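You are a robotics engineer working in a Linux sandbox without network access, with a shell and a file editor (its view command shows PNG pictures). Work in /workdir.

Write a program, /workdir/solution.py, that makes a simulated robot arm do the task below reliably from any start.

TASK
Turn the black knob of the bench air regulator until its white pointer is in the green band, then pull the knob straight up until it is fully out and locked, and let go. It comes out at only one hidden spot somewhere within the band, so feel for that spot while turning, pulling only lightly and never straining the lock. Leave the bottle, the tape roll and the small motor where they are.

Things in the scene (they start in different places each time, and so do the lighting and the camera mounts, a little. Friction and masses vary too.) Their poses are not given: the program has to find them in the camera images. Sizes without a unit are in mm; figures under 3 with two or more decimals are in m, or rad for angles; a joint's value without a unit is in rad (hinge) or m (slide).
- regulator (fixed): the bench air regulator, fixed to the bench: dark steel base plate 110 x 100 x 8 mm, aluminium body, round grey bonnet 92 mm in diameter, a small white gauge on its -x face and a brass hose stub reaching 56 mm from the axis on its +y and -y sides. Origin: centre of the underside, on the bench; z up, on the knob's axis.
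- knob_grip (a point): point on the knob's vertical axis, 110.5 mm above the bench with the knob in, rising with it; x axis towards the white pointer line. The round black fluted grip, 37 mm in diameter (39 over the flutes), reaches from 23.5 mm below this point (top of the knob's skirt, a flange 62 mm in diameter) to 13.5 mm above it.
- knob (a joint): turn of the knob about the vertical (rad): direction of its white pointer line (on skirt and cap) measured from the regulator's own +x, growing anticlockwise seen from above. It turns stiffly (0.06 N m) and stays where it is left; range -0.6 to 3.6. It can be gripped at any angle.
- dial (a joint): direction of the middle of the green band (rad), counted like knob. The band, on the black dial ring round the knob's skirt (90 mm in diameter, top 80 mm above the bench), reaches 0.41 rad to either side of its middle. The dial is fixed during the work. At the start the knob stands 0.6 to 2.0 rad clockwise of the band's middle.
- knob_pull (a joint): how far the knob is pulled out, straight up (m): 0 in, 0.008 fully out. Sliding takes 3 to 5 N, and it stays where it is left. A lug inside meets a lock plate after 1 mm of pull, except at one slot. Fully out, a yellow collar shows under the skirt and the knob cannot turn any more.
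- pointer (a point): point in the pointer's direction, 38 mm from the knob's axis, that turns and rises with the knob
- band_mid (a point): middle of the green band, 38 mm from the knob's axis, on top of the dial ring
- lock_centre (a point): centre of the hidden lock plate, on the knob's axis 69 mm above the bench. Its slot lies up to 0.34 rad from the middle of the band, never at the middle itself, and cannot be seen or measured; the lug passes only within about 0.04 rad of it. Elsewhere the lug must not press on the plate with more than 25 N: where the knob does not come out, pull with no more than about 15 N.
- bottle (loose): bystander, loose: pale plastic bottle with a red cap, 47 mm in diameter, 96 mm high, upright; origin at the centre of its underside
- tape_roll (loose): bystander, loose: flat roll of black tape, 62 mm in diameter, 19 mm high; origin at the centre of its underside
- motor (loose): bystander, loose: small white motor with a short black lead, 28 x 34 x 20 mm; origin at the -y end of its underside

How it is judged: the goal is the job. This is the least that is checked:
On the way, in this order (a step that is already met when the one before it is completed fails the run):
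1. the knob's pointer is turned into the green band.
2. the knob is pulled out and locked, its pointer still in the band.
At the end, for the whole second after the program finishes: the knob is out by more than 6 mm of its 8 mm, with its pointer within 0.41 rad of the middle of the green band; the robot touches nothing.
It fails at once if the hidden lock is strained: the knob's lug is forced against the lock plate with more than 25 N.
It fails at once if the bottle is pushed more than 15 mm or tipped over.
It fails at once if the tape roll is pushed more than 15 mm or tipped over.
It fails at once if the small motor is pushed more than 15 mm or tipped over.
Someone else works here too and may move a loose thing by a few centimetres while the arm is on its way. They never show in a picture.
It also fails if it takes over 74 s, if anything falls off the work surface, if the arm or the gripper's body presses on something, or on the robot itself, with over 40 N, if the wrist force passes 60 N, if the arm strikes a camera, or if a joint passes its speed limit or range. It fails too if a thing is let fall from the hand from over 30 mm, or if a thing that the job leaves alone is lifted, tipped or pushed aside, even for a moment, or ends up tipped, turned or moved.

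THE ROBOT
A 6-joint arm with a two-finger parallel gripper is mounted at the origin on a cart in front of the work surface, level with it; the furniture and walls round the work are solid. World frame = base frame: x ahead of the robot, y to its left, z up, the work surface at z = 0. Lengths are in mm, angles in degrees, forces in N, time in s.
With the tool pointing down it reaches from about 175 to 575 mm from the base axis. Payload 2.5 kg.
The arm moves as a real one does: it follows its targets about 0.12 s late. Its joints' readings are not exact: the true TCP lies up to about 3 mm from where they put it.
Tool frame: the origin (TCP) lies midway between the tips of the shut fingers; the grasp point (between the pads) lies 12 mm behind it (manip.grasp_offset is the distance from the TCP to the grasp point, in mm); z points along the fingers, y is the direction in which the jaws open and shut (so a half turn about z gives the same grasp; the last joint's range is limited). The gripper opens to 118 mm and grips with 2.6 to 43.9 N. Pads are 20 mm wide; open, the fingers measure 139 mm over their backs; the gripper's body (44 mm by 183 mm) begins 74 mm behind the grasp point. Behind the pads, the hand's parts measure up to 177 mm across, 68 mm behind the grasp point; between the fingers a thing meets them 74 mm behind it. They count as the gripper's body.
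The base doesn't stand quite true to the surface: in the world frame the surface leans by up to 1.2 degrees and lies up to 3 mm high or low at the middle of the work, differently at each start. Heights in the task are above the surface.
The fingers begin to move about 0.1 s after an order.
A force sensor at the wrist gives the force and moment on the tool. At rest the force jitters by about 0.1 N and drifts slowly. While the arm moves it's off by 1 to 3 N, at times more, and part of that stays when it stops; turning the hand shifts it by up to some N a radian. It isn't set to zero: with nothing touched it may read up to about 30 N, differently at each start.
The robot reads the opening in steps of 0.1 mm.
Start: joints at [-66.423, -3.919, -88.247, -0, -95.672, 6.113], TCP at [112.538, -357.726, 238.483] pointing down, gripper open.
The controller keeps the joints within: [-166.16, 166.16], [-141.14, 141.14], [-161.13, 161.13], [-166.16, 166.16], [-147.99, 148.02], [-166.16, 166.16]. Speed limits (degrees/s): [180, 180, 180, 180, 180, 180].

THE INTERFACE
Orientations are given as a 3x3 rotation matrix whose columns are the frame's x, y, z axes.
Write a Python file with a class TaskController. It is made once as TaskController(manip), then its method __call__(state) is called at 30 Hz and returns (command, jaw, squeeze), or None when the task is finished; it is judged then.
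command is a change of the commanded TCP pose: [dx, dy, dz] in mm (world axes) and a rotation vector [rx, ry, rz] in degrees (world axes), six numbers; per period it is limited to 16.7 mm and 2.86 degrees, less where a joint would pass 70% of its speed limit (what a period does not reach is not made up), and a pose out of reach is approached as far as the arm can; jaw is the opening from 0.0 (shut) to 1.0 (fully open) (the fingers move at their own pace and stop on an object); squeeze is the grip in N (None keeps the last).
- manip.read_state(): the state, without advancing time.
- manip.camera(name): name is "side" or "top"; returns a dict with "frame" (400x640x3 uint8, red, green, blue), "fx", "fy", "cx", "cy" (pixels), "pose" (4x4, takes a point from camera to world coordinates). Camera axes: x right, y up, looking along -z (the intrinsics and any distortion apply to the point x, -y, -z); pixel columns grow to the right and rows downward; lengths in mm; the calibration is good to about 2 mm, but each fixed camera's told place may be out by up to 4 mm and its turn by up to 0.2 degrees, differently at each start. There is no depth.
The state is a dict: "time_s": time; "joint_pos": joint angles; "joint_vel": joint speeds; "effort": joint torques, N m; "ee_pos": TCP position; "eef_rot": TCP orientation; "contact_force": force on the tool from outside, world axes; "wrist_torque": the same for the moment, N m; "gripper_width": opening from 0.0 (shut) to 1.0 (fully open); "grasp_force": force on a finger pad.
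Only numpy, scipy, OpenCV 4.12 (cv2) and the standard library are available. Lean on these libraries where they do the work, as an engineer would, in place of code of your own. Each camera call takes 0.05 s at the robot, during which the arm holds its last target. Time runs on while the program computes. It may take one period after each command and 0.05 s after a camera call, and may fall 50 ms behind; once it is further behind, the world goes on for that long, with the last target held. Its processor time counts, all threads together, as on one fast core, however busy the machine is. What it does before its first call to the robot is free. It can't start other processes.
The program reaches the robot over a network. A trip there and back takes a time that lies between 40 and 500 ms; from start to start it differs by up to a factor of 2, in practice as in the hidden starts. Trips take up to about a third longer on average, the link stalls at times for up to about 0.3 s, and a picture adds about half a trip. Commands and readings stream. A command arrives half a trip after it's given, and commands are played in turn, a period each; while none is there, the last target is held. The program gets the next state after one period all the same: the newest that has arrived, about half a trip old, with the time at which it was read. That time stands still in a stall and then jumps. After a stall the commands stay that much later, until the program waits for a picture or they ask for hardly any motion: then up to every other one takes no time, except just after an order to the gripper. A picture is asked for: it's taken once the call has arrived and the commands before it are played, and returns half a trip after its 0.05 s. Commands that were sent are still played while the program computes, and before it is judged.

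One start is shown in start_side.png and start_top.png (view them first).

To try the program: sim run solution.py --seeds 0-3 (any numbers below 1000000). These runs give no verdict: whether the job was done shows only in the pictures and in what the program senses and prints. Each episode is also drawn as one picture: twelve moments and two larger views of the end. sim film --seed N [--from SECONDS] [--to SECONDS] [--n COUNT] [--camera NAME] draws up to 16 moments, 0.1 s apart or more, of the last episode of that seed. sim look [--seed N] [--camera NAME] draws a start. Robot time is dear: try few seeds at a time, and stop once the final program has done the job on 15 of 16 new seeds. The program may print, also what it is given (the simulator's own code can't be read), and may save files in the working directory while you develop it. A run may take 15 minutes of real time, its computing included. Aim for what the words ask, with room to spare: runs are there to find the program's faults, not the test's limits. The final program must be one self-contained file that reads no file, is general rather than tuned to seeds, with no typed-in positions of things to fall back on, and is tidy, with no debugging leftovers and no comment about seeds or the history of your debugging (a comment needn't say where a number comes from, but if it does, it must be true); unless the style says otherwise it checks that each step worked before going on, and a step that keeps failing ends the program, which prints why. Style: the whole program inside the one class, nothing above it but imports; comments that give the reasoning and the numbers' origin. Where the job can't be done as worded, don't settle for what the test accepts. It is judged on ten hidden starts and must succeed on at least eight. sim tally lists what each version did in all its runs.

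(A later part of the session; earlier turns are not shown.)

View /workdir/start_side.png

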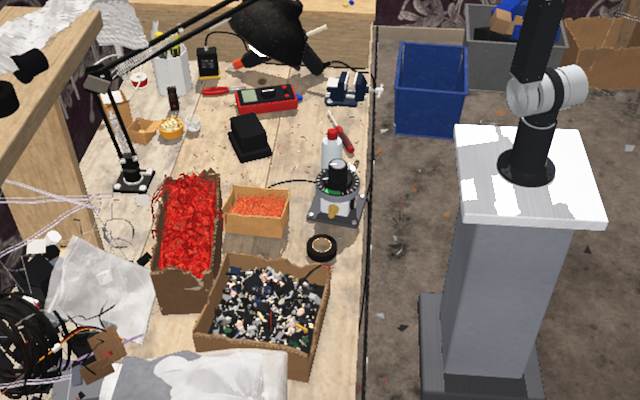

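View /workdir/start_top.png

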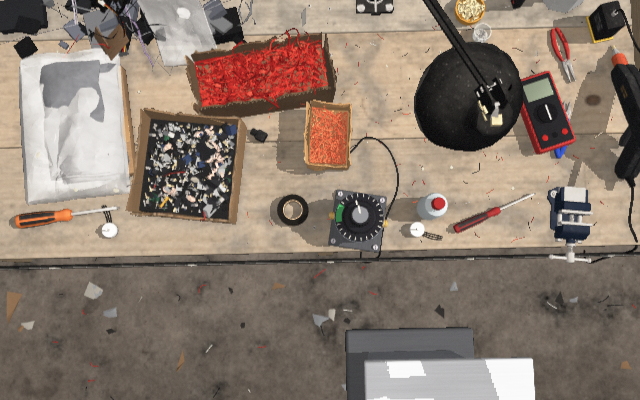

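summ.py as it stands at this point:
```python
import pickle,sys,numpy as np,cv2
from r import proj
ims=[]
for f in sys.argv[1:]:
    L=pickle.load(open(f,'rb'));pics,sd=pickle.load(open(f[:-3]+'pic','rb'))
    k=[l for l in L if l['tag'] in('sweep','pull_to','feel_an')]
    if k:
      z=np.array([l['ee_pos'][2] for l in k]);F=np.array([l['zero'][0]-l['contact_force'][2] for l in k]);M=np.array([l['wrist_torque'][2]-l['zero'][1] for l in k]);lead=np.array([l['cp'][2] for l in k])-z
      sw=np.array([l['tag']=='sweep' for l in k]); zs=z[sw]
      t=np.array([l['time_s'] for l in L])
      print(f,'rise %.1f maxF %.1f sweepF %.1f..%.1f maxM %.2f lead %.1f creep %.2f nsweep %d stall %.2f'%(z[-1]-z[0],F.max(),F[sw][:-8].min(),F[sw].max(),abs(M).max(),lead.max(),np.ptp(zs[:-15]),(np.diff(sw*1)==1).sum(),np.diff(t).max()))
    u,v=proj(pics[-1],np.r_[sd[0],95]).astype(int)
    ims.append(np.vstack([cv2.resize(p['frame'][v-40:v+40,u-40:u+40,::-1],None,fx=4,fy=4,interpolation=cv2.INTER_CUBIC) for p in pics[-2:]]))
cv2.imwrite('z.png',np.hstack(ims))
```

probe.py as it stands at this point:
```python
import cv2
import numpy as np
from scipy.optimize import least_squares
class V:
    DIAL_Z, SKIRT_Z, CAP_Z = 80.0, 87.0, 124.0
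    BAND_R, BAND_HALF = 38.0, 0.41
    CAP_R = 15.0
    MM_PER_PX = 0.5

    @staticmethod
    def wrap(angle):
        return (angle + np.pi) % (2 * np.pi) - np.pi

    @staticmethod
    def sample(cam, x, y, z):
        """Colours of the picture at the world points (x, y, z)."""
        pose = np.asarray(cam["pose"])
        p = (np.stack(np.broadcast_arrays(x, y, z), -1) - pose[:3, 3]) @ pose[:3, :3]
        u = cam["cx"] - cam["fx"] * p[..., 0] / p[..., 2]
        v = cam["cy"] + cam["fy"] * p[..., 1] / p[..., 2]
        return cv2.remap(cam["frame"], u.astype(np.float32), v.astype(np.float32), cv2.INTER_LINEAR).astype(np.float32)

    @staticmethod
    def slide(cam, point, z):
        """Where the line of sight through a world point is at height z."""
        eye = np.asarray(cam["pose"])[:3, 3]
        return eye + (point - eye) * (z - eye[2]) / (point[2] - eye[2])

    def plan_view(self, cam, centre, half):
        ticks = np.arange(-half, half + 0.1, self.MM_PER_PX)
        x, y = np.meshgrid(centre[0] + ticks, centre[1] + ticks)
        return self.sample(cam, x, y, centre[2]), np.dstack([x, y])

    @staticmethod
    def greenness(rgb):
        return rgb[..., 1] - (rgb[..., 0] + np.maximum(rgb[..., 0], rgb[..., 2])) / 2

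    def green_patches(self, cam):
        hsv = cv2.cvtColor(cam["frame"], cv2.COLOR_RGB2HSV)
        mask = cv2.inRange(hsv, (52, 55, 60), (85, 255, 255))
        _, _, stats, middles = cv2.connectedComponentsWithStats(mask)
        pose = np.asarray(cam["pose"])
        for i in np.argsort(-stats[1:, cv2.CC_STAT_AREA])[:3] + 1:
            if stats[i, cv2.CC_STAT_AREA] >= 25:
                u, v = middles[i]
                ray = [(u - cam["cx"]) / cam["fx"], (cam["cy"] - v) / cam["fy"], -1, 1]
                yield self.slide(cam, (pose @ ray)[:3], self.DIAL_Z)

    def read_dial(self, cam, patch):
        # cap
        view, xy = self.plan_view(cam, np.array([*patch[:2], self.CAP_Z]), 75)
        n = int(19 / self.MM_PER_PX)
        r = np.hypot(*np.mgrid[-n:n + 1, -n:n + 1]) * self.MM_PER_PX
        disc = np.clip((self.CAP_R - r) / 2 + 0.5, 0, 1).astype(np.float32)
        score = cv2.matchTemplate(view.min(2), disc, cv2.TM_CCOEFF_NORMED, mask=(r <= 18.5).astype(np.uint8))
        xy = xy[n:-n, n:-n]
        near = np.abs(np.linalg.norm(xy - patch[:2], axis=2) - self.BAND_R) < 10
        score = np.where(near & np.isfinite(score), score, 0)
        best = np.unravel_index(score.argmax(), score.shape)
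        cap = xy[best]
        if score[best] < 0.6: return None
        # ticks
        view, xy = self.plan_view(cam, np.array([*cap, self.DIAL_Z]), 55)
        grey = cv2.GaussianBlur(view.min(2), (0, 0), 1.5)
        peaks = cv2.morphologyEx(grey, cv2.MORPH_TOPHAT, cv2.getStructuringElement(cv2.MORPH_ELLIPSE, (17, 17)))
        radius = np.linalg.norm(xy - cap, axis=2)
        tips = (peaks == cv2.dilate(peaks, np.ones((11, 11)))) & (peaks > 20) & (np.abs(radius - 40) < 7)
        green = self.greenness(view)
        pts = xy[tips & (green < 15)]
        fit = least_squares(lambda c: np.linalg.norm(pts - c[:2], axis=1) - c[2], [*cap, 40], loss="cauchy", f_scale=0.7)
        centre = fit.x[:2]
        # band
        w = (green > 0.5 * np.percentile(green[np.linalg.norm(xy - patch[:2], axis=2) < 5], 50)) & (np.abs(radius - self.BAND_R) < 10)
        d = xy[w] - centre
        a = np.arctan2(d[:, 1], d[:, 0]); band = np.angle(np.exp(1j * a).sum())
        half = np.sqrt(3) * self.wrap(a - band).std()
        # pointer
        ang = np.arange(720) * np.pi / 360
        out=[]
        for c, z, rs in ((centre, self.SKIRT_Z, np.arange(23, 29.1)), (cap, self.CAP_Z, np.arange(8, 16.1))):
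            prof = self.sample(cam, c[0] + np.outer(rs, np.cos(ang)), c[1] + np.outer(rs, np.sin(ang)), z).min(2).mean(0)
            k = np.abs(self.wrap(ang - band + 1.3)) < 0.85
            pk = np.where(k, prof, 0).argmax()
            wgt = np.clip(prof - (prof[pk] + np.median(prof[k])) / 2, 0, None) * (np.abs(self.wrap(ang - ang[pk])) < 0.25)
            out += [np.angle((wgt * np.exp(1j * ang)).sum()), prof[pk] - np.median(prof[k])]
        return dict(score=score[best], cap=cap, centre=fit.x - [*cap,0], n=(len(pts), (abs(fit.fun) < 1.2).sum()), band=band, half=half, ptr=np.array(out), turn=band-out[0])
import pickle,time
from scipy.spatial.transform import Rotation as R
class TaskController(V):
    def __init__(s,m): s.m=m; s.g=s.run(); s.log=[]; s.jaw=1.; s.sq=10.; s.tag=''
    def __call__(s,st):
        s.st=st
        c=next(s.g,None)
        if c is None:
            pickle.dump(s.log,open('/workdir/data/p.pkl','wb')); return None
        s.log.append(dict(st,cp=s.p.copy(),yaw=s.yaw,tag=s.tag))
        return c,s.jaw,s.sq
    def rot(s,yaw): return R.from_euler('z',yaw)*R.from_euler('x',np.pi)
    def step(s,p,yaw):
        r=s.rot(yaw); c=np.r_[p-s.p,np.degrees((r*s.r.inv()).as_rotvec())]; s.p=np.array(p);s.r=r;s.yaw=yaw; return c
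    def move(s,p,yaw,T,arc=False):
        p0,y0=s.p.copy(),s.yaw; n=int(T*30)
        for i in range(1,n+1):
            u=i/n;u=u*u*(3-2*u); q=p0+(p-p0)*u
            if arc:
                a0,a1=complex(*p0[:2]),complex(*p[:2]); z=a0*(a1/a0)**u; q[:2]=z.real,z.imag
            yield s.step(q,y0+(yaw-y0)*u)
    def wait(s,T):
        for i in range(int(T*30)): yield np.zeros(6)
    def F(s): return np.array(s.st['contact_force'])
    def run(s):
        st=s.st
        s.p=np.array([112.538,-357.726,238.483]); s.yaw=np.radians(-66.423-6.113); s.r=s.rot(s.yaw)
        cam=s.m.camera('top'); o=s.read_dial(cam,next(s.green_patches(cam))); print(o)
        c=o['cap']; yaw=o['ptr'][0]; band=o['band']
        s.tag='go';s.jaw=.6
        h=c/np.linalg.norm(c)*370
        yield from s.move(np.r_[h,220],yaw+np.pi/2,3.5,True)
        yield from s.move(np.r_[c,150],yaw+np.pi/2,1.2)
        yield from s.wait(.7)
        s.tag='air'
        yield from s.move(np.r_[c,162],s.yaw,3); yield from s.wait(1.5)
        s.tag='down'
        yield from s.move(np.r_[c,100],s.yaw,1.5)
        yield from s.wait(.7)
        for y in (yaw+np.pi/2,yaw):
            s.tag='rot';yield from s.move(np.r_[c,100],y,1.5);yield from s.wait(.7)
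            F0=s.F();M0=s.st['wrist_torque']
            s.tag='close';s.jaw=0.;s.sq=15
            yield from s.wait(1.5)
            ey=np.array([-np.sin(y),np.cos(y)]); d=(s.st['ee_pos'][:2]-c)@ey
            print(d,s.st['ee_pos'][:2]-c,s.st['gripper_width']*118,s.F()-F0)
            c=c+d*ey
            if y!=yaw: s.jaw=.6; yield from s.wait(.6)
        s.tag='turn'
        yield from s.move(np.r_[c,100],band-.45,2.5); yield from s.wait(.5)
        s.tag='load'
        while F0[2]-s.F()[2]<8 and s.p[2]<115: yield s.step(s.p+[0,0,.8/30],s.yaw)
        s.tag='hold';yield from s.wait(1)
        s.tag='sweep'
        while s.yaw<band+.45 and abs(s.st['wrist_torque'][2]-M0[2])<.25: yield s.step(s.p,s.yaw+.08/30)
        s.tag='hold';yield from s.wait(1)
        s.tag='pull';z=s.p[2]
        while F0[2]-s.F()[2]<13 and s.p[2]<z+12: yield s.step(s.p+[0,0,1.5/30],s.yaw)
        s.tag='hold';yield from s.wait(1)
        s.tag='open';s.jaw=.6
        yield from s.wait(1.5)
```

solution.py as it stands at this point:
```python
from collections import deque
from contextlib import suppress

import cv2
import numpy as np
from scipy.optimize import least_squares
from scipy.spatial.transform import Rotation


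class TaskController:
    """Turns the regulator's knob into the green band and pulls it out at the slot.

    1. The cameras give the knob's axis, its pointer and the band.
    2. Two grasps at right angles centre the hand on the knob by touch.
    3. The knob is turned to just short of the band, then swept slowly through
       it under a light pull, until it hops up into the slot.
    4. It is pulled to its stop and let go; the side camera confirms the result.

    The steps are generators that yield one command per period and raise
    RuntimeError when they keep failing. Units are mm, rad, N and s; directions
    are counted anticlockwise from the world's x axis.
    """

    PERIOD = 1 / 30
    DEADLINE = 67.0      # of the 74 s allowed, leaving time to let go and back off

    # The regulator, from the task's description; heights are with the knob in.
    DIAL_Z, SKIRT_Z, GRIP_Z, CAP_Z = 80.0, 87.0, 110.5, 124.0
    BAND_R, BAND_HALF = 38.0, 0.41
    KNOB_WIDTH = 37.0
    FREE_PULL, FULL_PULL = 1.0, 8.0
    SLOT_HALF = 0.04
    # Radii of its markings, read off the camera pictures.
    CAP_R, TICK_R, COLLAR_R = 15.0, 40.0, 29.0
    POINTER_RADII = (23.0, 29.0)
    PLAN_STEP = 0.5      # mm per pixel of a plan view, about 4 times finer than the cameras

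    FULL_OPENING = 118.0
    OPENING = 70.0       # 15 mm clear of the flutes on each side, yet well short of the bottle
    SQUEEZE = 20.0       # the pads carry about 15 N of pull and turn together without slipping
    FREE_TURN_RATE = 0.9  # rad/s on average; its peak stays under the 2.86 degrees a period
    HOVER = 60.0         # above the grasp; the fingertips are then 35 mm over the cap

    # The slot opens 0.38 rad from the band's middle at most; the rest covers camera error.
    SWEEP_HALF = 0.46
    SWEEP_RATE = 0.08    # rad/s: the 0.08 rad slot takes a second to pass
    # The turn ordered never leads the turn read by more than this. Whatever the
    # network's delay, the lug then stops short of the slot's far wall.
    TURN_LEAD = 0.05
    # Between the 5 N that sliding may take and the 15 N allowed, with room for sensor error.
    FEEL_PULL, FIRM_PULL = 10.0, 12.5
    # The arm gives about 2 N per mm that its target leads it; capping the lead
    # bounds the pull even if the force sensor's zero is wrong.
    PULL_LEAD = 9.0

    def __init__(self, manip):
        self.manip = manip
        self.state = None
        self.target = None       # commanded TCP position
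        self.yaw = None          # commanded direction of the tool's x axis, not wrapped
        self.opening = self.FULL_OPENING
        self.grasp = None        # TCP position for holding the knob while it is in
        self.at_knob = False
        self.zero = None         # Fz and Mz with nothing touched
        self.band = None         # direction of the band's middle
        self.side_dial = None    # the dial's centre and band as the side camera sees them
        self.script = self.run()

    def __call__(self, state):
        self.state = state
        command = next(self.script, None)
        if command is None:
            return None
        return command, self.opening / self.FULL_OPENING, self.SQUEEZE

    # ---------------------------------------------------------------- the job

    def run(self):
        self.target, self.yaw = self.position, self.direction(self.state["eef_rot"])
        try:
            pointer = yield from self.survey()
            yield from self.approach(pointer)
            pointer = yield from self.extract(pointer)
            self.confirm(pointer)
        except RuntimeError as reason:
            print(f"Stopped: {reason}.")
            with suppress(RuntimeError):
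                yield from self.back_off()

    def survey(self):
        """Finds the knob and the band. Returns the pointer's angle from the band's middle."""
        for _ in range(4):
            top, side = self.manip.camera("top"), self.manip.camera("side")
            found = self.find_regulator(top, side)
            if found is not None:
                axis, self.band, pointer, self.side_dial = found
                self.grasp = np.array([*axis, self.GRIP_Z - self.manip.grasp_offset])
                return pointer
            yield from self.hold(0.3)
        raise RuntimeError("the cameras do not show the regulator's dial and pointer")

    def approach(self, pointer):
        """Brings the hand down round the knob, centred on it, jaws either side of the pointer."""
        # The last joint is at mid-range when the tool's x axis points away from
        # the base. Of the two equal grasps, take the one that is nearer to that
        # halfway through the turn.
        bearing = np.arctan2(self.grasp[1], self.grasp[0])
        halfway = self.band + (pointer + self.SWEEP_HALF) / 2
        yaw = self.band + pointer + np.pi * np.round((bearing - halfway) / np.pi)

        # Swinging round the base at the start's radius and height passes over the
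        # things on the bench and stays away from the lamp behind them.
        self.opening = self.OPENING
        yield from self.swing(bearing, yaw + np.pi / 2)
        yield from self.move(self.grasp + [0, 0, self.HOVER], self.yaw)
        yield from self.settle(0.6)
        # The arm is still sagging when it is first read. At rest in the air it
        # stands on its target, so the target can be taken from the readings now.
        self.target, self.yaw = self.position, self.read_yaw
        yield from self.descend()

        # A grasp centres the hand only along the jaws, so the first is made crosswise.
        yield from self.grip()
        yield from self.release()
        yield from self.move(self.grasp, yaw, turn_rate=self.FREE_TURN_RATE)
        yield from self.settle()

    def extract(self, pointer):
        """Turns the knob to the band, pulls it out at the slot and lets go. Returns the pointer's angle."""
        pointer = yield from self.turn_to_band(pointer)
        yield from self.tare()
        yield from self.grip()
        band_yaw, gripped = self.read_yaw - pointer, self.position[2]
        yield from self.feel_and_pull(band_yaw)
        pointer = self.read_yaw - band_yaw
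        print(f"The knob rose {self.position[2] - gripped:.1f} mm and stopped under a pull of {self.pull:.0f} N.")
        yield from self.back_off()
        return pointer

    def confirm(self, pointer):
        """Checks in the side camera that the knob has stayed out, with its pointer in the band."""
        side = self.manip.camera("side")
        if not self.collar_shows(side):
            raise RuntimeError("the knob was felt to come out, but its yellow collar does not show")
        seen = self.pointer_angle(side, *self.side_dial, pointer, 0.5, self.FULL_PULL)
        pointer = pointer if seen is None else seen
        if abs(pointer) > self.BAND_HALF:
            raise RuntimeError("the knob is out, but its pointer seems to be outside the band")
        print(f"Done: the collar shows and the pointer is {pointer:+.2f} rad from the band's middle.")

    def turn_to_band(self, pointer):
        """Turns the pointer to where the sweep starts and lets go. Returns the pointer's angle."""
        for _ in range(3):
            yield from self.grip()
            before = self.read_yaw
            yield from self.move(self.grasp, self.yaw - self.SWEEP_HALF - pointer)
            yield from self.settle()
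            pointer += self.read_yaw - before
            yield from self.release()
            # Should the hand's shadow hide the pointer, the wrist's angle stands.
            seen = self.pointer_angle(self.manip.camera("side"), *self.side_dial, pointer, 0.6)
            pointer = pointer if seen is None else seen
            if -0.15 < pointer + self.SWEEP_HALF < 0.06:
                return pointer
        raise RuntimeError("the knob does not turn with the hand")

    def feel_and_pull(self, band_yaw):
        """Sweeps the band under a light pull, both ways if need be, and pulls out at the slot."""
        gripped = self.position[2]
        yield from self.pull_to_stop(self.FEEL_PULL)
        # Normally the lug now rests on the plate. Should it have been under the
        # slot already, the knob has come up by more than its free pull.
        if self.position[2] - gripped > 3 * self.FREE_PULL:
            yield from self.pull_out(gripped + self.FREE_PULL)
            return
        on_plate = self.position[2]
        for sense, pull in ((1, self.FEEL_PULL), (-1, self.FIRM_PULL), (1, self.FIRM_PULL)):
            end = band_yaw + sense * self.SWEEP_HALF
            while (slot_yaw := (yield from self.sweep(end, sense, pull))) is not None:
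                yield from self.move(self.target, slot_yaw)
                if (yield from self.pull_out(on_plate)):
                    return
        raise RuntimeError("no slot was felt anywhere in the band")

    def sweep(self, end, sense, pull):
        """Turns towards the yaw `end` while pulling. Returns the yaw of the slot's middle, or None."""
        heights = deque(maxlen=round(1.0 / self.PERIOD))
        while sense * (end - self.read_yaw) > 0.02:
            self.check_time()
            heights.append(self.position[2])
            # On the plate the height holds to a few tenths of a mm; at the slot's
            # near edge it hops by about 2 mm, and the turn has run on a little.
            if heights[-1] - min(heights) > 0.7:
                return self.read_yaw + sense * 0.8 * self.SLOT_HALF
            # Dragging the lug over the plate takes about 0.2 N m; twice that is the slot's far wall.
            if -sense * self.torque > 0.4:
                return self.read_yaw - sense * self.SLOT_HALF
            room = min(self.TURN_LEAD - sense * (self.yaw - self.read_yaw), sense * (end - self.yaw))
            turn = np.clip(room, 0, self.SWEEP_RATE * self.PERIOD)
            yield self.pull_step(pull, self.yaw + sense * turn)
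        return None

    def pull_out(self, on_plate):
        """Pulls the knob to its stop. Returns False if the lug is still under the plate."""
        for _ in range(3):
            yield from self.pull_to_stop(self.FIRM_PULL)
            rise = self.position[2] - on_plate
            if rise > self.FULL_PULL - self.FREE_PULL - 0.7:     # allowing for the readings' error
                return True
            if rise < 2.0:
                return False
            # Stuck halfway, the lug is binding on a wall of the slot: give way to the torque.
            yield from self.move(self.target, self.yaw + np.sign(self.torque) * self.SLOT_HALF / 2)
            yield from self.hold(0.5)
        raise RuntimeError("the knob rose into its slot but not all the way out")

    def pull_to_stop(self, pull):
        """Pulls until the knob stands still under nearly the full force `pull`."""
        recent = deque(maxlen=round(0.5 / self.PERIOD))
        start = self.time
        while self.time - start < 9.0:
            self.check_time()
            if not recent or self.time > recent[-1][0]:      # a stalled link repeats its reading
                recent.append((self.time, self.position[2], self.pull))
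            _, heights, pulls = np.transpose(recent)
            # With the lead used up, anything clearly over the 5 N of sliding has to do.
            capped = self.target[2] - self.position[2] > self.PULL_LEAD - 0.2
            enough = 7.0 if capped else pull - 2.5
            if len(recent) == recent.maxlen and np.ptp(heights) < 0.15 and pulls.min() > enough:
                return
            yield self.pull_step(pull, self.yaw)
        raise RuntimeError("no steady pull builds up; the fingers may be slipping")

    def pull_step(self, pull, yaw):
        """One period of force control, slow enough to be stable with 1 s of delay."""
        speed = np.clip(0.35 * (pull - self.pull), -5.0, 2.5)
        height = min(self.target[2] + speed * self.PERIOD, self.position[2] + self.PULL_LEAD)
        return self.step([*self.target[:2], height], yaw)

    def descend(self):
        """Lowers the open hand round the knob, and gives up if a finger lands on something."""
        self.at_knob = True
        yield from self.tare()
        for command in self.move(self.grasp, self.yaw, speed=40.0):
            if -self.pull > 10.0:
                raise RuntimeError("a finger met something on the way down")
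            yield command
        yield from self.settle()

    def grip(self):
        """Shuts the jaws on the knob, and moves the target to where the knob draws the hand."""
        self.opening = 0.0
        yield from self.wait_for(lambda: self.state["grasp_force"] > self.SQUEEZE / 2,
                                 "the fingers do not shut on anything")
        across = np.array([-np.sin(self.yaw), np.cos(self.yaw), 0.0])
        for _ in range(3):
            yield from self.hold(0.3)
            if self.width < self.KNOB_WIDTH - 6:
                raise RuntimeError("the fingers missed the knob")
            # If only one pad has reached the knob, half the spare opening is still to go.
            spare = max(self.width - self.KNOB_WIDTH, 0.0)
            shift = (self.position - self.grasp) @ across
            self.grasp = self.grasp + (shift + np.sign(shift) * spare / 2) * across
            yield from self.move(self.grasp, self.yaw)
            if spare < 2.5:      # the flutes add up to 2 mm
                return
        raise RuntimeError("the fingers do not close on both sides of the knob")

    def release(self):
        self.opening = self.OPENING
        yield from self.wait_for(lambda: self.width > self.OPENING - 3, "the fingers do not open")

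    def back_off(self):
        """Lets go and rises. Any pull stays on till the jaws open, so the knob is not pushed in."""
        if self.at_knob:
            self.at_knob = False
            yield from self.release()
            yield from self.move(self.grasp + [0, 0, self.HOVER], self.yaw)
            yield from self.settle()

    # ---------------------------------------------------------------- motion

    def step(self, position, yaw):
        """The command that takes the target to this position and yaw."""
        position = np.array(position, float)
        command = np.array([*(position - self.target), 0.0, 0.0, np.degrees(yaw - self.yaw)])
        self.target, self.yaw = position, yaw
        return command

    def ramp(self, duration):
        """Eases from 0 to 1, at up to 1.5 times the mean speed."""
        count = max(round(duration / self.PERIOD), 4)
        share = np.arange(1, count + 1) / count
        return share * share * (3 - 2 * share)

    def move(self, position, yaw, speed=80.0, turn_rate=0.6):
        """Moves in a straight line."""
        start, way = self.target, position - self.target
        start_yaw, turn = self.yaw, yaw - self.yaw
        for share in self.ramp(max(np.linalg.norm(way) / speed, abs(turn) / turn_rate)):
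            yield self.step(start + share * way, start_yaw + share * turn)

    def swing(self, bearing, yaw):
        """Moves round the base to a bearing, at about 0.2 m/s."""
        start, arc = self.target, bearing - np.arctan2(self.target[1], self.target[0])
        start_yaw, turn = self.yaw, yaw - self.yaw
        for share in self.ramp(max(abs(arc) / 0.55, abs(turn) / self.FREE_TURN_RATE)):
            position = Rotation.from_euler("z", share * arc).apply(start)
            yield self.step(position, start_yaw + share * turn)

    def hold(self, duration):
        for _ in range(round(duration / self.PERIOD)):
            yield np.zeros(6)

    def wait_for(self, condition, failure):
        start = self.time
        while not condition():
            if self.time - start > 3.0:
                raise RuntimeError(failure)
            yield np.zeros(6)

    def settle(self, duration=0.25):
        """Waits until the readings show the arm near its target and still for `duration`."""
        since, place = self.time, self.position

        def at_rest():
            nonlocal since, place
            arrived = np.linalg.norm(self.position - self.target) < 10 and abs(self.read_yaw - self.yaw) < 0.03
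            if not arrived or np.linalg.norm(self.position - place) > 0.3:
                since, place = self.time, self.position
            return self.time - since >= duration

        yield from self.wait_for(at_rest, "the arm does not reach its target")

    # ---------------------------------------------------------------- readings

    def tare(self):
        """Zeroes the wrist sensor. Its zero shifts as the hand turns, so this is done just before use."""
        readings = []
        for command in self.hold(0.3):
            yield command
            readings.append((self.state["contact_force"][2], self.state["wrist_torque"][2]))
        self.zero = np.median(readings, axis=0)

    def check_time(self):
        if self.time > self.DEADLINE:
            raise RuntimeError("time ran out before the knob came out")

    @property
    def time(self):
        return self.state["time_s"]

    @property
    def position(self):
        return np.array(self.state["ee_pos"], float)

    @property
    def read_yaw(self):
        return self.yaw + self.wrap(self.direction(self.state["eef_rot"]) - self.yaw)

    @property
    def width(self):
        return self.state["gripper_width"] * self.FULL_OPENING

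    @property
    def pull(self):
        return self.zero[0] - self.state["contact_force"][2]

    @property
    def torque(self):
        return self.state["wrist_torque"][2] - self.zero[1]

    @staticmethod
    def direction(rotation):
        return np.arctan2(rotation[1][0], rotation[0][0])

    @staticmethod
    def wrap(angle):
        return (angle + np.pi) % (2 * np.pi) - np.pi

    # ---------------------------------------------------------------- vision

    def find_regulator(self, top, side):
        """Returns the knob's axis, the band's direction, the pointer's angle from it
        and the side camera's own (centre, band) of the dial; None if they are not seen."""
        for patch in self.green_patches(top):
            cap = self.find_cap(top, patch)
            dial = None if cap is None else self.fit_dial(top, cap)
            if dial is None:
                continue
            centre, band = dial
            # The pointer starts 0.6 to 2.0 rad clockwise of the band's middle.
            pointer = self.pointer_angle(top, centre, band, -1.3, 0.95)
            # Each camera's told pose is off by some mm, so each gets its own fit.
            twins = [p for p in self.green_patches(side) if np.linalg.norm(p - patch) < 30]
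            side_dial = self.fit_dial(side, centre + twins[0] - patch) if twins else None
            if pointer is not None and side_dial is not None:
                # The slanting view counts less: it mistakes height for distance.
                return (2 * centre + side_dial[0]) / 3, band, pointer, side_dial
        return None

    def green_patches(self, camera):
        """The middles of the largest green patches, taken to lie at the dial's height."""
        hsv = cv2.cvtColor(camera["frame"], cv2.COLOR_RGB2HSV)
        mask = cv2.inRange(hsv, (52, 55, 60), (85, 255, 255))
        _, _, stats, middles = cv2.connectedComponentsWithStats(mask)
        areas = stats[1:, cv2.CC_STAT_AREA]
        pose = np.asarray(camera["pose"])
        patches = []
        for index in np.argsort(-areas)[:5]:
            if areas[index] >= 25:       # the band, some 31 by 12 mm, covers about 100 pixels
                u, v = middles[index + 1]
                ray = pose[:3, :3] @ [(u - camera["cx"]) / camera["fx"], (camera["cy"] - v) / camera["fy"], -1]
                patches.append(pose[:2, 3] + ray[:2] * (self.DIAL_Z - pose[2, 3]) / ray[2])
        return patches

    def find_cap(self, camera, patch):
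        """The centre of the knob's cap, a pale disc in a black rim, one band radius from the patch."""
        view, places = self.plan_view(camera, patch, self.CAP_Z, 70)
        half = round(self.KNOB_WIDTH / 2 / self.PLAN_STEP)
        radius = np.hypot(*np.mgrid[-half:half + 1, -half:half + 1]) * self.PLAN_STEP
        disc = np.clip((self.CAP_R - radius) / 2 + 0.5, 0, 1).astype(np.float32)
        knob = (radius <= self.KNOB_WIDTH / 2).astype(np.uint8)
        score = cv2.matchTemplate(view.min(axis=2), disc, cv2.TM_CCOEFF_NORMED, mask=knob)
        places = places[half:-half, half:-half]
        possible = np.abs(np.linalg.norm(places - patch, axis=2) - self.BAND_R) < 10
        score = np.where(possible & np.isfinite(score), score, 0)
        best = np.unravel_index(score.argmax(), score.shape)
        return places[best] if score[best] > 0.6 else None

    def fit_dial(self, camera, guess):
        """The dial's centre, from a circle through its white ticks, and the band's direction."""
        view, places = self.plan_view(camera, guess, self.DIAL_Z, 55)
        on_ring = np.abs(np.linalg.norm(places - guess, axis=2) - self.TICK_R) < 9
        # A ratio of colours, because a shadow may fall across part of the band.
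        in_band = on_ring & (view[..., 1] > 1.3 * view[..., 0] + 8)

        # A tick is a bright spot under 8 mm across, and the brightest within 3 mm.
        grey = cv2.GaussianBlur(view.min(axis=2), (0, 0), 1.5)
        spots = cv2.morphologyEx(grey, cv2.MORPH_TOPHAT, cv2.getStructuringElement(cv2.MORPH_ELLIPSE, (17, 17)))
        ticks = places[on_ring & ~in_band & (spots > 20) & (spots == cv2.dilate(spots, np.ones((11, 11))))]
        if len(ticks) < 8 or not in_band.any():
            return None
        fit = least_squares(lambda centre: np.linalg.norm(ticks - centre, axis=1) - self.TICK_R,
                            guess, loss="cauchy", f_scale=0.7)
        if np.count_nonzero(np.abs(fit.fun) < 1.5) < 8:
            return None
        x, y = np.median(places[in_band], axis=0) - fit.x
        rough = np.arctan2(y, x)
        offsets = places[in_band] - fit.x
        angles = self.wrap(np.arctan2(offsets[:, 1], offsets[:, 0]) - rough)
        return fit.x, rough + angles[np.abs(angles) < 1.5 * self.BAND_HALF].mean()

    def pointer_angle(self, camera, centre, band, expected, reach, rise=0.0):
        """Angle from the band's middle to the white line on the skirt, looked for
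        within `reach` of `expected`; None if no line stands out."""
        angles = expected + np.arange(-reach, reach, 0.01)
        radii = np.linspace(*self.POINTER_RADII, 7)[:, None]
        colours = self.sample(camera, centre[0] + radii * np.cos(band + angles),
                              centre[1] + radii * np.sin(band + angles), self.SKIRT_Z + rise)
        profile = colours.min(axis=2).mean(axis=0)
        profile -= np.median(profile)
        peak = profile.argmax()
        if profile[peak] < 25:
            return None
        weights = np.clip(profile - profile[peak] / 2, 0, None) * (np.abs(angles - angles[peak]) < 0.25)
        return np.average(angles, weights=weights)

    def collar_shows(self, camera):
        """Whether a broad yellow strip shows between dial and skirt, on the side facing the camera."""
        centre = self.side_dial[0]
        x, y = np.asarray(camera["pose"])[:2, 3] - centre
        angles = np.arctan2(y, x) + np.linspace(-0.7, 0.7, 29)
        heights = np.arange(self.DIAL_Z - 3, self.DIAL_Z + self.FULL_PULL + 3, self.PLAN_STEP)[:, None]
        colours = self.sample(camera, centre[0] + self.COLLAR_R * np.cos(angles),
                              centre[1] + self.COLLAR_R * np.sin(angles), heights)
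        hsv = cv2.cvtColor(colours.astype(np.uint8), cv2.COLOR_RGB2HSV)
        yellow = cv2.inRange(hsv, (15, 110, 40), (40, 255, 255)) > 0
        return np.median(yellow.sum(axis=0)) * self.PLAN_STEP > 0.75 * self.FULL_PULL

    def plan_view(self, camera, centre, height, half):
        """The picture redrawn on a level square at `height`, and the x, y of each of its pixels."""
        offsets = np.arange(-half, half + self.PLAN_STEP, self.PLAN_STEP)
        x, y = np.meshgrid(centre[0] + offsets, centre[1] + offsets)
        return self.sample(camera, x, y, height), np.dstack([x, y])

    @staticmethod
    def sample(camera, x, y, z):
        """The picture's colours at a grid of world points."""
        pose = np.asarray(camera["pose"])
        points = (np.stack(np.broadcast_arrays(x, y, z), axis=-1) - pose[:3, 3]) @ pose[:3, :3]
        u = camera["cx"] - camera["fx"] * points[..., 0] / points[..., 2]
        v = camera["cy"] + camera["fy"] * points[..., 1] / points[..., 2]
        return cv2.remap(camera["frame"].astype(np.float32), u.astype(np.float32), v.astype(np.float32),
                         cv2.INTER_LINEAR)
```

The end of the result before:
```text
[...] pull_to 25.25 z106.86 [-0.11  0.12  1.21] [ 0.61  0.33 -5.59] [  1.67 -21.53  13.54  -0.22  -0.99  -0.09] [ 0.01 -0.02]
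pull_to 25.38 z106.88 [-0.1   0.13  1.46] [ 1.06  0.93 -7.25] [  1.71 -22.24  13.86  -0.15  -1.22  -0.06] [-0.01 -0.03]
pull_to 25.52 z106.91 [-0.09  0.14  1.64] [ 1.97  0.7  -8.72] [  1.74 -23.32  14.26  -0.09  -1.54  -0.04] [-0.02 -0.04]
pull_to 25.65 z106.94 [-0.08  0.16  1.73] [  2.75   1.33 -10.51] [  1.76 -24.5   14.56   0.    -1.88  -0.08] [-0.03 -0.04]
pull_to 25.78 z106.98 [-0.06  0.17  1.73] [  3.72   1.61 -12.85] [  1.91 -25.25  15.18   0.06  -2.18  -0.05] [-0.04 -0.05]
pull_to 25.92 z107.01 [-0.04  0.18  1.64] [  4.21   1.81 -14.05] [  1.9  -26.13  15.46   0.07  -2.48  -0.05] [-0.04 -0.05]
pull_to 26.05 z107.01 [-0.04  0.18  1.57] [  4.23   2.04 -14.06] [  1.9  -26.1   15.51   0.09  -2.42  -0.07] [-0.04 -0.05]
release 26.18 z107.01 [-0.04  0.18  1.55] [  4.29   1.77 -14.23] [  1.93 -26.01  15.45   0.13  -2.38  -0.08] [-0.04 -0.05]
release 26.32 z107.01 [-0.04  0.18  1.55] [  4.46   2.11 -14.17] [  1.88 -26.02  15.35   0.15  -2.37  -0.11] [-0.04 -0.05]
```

```bash
cd /workdir; cat > ident.py <<'E'
import pickle,numpy as np,sys,cv2
np.set_printoptions(precision=2,suppress=True,linewidth=200)
L=pickle.load(open('data/p.pkl','rb'))+pickle.load(open('data/L26250.pkl','rb'))
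q=np.radians([l['joint_pos'] for l in L]);e=np.array([l['ee_pos'] for l in L])
a=np.c_[q[:,1],q[:,1]-q[:,2],q[:,1]-q[:,2]-q[:,4]]
r=e[:,0]*np.cos(q[:,0])+e[:,1]*np.sin(q[:,0])
A=np.r_[np.c_[np.sin(a),0*r],np.c_[np.cos(a),1+0*r]];p=np.linalg.lstsq(A,np.r_[r,e[:,2]],rcond=None);print(p[0],np.sqrt(p[1]/len(A)));P=p[0]
def ik(c):
    r=np.hypot(c[:,0],c[:,1]);z=c[:,2]+P[2]-P[3];d=np.hypot(r,z)
    q2=np.arctan2(r,z)-np.arccos((P[0]**2+d*d-P[1]**2)/(2*P[0]*d));el=np.arccos((d*d-P[0]**2-P[1]**2)/(2*P[0]*P[1]))
    return np.degrees(np.c_[np.arctan2(c[:,1],c[:,0]),q2,-el,q2+el-np.pi])
def show(f,t0,out,dl=9):
    L=pickle.load(open(f,'rb'));g=lambda n:np.array([l[n] for l in L])
    qc=np.roll(ik(g('cp')),dl,0);q=g('joint_pos')[:,[0,1,2,4]];E=qc-q;E-=np.median(E[int(t0*30):int(t0*30)+6],0);tau=g('effort')[:,[0,1,2,4]];F=g('contact_force')
    k=int(t0*30);Pl=[('F',F[k:]-F[k])]
    for j in (1,2,3): Pl+=[('err%d'%j,E[k:,j:j+1].clip(-.6,.6)),('tau%d'%j,tau[k:,j:j+1])]
    W,H=1500,170;im=np.full((H*len(Pl),W,3),255,'u1');C=[(0,0,255),(0,160,0),(255,0,0)]
    X=np.linspace(60,W-10,len(L)-k);tag=g('tag')[k:]
    for i,(n,y) in enumerate(Pl):
        lo,hi=y.min(),y.max();Y=lambda v:i*H+H-10-(v-lo)/(hi-lo)*(H-25)
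        for v in list(np.linspace(lo,hi,3))+([0] if lo<0<hi else []): cv2.line(im,(60,int(Y(v))),(W,int(Y(v))),(200,200,200));cv2.putText(im,'%.2f'%v,(0,int(Y(v))),0,.4,(0,0,0))
        for j in range(y.shape[1]): cv2.polylines(im,[np.c_[X,Y(y[:,j])].astype('i4')],False,C[j])
        cv2.putText(im,n,(70,i*H+14),0,.5,(0,0,0))
    for j in range(1,len(X)):
        if tag[j]!=tag[j-1]: cv2.line(im,(int(X[j]),0),(int(X[j]),len(im)),(150,150,150));cv2.putText(im,'%s %.1f'%(tag[j],(j+k)/30),(int(X[j]),30+12*(j%3)),0,.4,(0,0,0))
    cv2.imwrite(out,im)
if __name__=='__main__':
    show('data/p.pkl',13,'a.png');show('data/L29239.pkl',8.2,'b.png')
E
python3 ident.py
```

View /workdir/a.png

View /workdir/b.png

```text
[298.55 395.22 307.21 208.78] [0.03]
```

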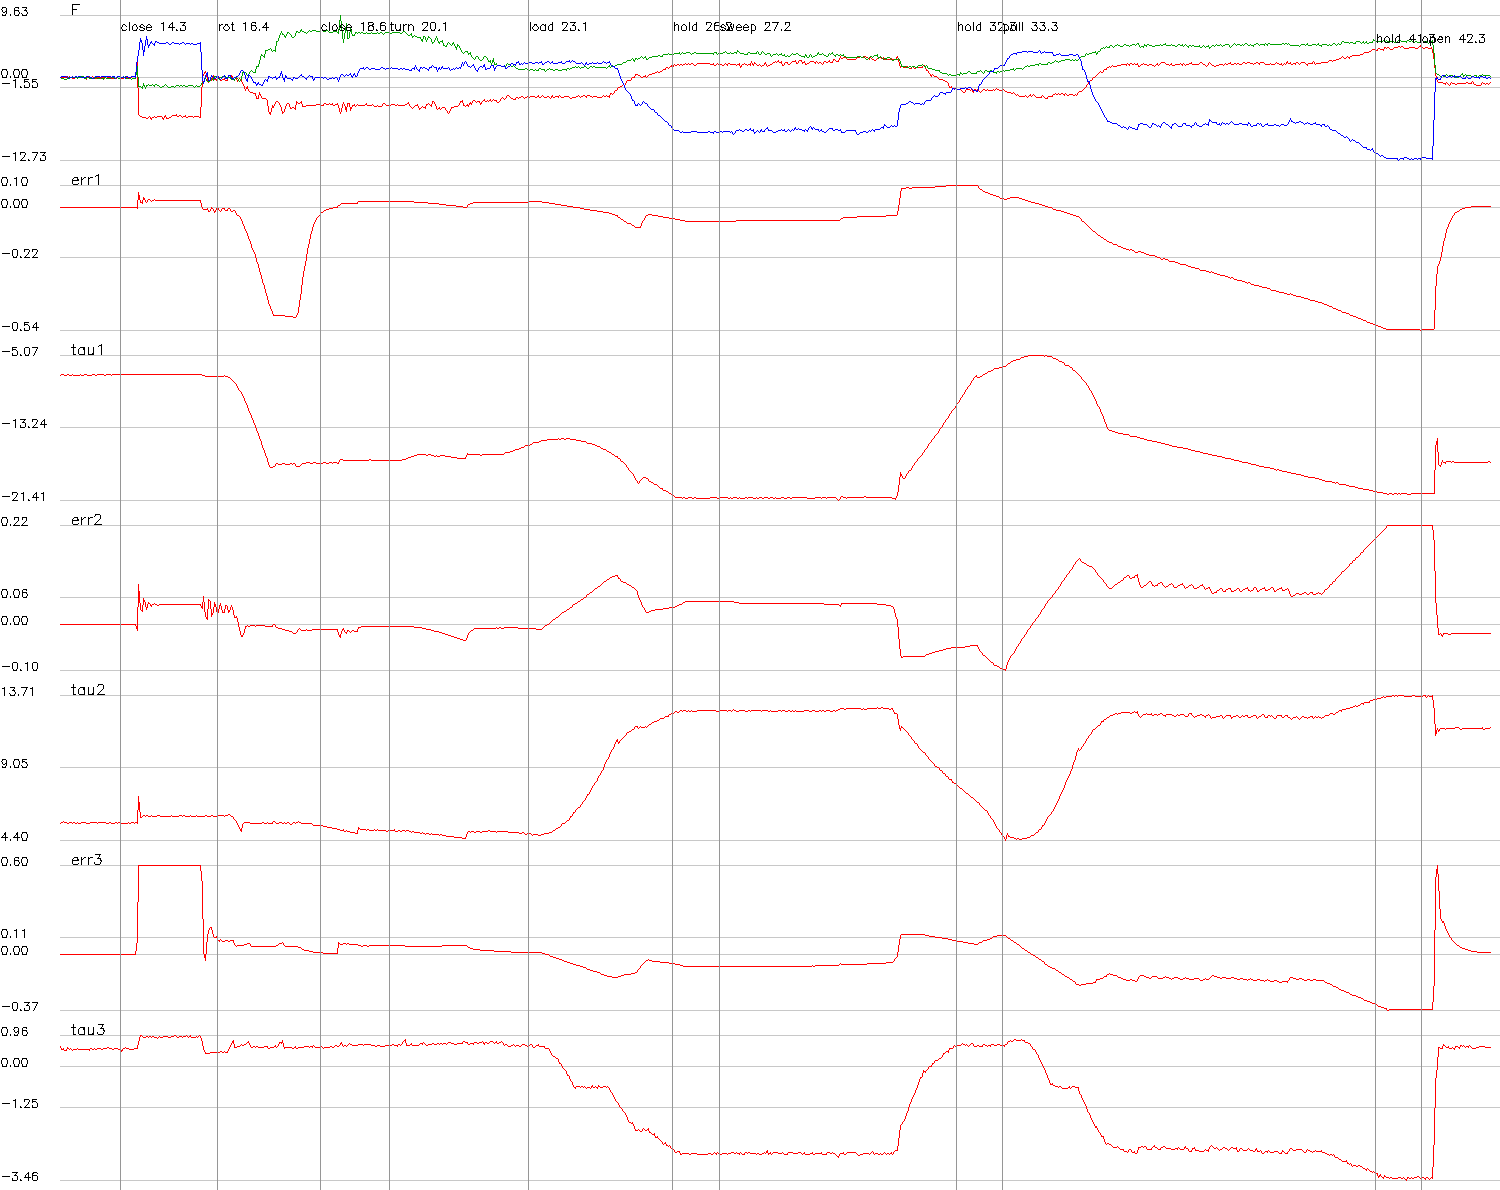

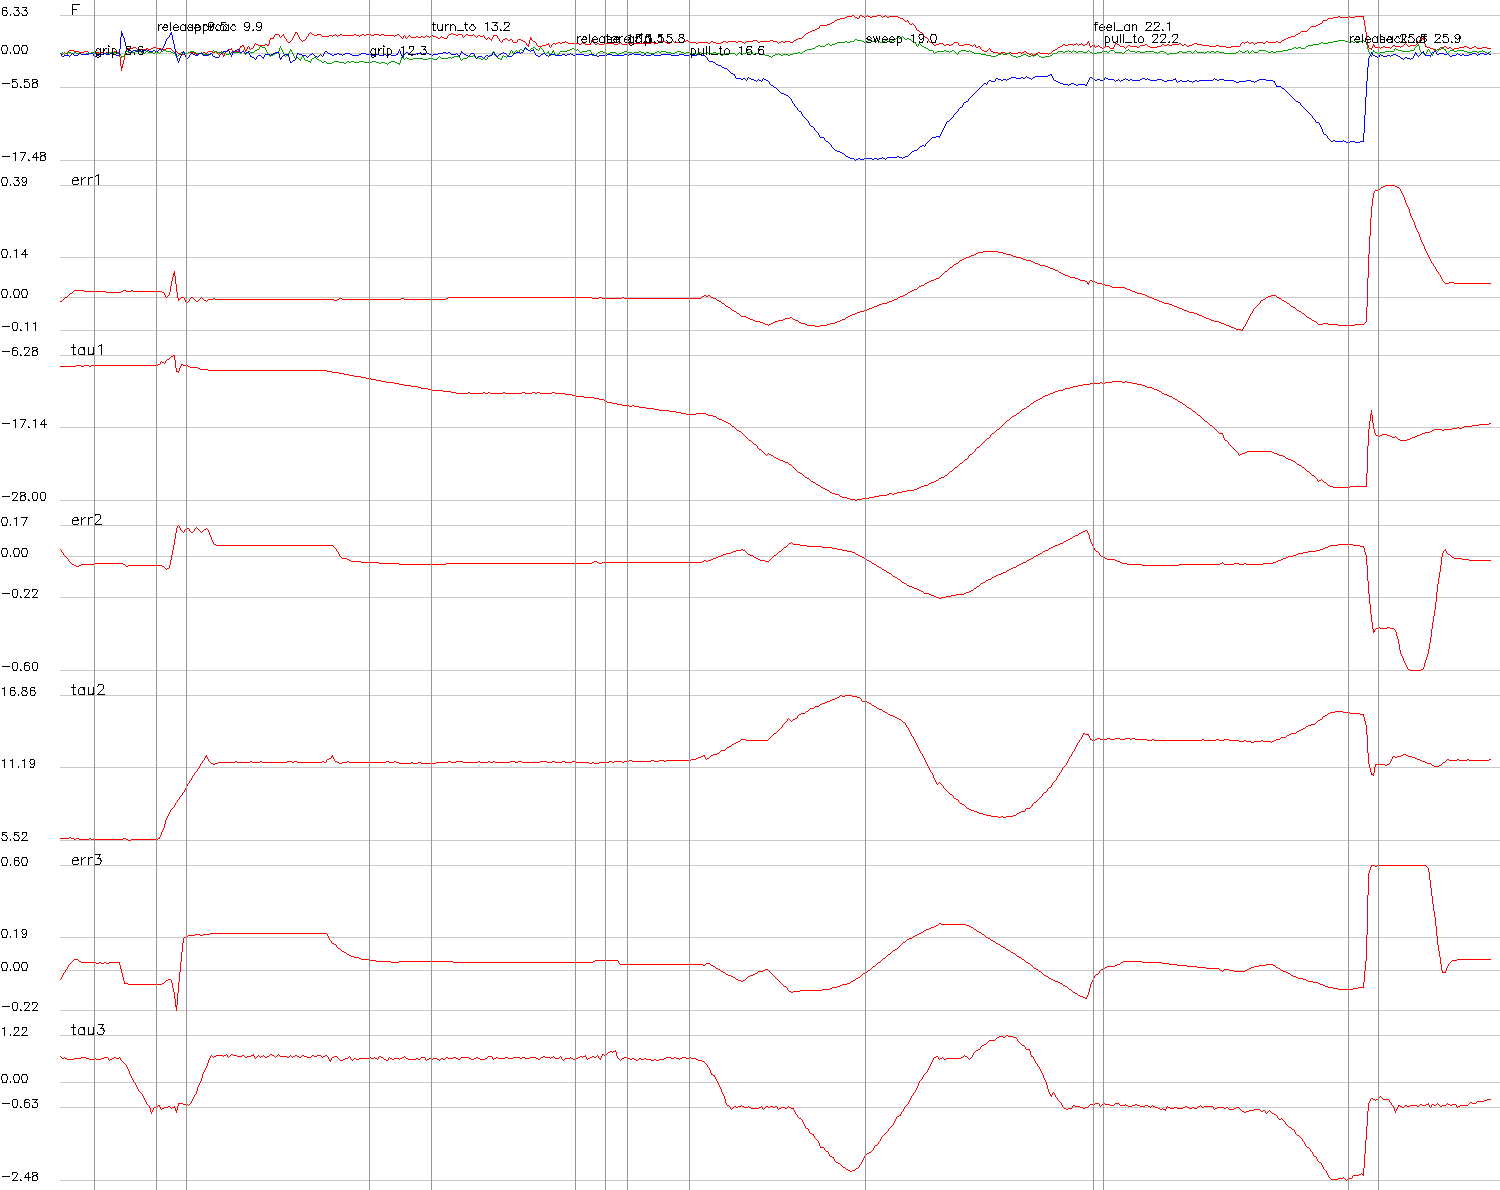

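```bash
cd /workdir; python3 - <<'E'
s=open('solution.py').read()
def rep(a,b):
    global s
    assert s.count(a)==1,a
    s=s.replace(a,b)
a=s.index("    def pull_to_stop");b=s.index("    def descend")
s=s[:a]+'''    def pull_to_stop(self, pull):
        """Pulls until the knob stands still under nearly the full force `pull`."""
        self.recent.clear()
        start = self.time
        while self.time - start < 12.0:
            yield self.pull_step(pull, self.yaw)
            if self.standing() and min(force for _, _, force in self.recent) > pull - 2.5:
                return
        raise RuntimeError("no steady pull builds up; the fingers may be slipping")

    def pull_step(self, pull, yaw):
        """One period of force control, by how far the target leads the hand upwards.

        The arm's servos integrate their error: held back, the arm gains about
        7 N/s per mm of lead. A lead proportional to the missing force therefore
        settles in about a second, and stays stable with the network's delay.
        At times the servos stop integrating and the arm is a spring of about
        2 N/mm; only then, when the force stalls, is extra lead added.
        """
        if self.time > self.DEADLINE:
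            raise RuntimeError("time ran out before the knob came out")
        missing = pull - self.pull
        if not self.recent or self.time > self.recent[-1][0]:      # a stalled link repeats its reading
            self.recent.append((self.time, self.position[2], self.pull))
            if missing > 2.0 and self.standing() and self.pull - self.recent[0][2] < 0.7:
                self.extra_lead = min(self.extra_lead + 0.7 * self.PERIOD, self.MAX_EXTRA_LEAD)
            elif missing < 0:
                self.extra_lead = max(self.extra_lead + 1.5 * missing * self.PERIOD, 0.0)
        lead = min(0.14 * missing, 1.0) + self.extra_lead
        # Sideways the target follows the hand, so that the arm does not fight the knob's bearing.
        return self.step(self.position + [0, 0, lead], yaw)

    def standing(self):
        """Whether the hand has kept its height for the last half second of pulling."""
        return len(self.recent) == self.recent.maxlen and np.ptp([z for _, z, _ in self.recent]) < 0.15

'''+s[b:]
rep('''    FEEL_PULL, FIRM_PULL = 10.0, 12.5
    # The arm gives about 2 N per mm that its target leads it; capping the lead
    # bounds the pull even if the force sensor's zero is wrong.
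    PULL_LEAD = 9.0
''','''    FEEL_PULL, FIRM_PULL = 10.0, 11.5
    MAX_EXTRA_LEAD = 6.0  # about the whole pull, at the arm's 2 N/mm
''')
rep('''    def check_time(self):
        if self.time > self.DEADLINE:
            raise RuntimeError("time ran out before the knob came out")

''','')
rep("            self.check_time()\n","")
rep('''        self.band = None ''','''        self.recent = deque(maxlen=round(0.5 / self.PERIOD))    # time, height and force while pulling
        self.extra_lead = 0.0
        self.band = None ''')
rep('''        pointer = yield from self.turn_to_band(pointer)
        yield from self.tare()''','''        pointer = yield from self.turn_to_band(pointer)
        yield from self.settle(0.5)
        yield from self.tare()''')
open('solution.py','w').write(s)
E
cat solution.py wrap.txt > dev.py; rm data/L*; sim run dev.py --seeds 100-101 | grep -v ptr; sim run dev.py --seeds 2 | grep -v ptr; python3 summ.py data/L*.pkl
cat > pf.py <<'E'
import pickle,sys,numpy as np,cv2
fs=sys.argv[1:];H=200;W=1400;im=np.full((H*len(fs),W,3),255,'u1')
for i,f in enumerate(fs):
    L=pickle.load(open(f,'rb'));k=[j for j,l in enumerate(L) if l['tag'] in('sweep','pull_to')];L=L[k[0]:k[-1]+10]
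    g=lambda n:np.array([l[n] for l in L]);F=g('contact_force');F=F-F[0];z=g('ee_pos')[:,2];Y=lambda v:i*H+H-30-v*8;X=40+np.arange(len(L))*2
    for v in(0,5,10,15,20): cv2.line(im,(30,Y(v)),(W,Y(v)),(210,210,210));cv2.putText(im,str(v),(0,Y(v)),0,.4,(0,0,0))
    for y,c in((-F[:,2],(255,0,0)),(z-z[0],(0,0,255)),(g('cp')[:,2]-z,(0,160,0)),(np.hypot(F[:,0],F[:,1]),(150,150,150)),(-20*(g('wrist_torque')[:,2]-L[0]['zero'][1]),(200,0,200))): cv2.polylines(im,[np.c_[X,Y(y)].astype('i4')],False,c)
    t=g('tag')
    for j in np.nonzero(t[1:]!=t[:-1])[0]: cv2.line(im,(int(X[j]),i*H),(int(X[j]),i*H+H),(180,180,180))
    cv2.putText(im,f+' blue pull, red rise, green lead, grey side force, magenta torque x20',(50,i*H+12),0,.45,(0,0,0))
cv2.imwrite('a.png',im)
E
python3 pf.py data/L*.pkl
```

View /workdir/a.png

```text
seed 100: ran (29.53 s)
  peaks (forces smoothed over 0.04 s; joint_speed as a share of its limit): {'wrist_N': 9.31, 'joint_speed': 0.44}
  printed:
    The knob rose 8.2 mm and stopped under a pull of 10 N.
    Done: the collar shows and the pointer is -0.23 rad from the band's middle.
    /workdir/data/L29239
seed 101: ran (33.02 s)
  peaks (forces smoothed over 0.04 s; joint_speed as a share of its limit): {'wrist_N': 10.78, 'joint_speed': 0.44}
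  printed:
    The knob rose 8.2 mm and stopped under a pull of 10 N.
    Done: the collar shows and the pointer is -0.12 rad from the band's middle.
    /workdir/data/L26250
seed 100 drawn, picture: /workdir/pics/film_26_100.png
seed 101 drawn, picture: /workdir/pics/film_26_101.png
2 run
seed 2: ran (30.02 s)
  peaks (forces smoothed over 0.04 s; joint_speed as a share of its limit): {'wrist_N': 12.73, 'joint_speed': 0.44}
  printed:
    The knob rose 8.2 mm and stopped under a pull of 10 N.
    Done: the collar shows and the pointer is -0.18 rad from the band's middle.
    /workdir/data/L28865
seed 2 drawn, picture: /workdir/pics/film_27_2.png
1 run
data/L26250.pkl rise 8.2 maxF 10.2 sweepF 8.8..10.2 maxM 0.16 lead 1.9 creep 0.17 nsweep 1 stall 0.47
data/L28865.pkl rise 8.2 maxF 10.5 sweepF 7.4..8.6 maxM 0.15 lead 2.7 creep 0.17 nsweep 1 stall 0.51
data/L29239.pkl rise 8.2 maxF 10.4 sweepF 8.2..10.4 maxM 0.20 lead 1.0 creep 0.33 nsweep 1 stall 0.42
```

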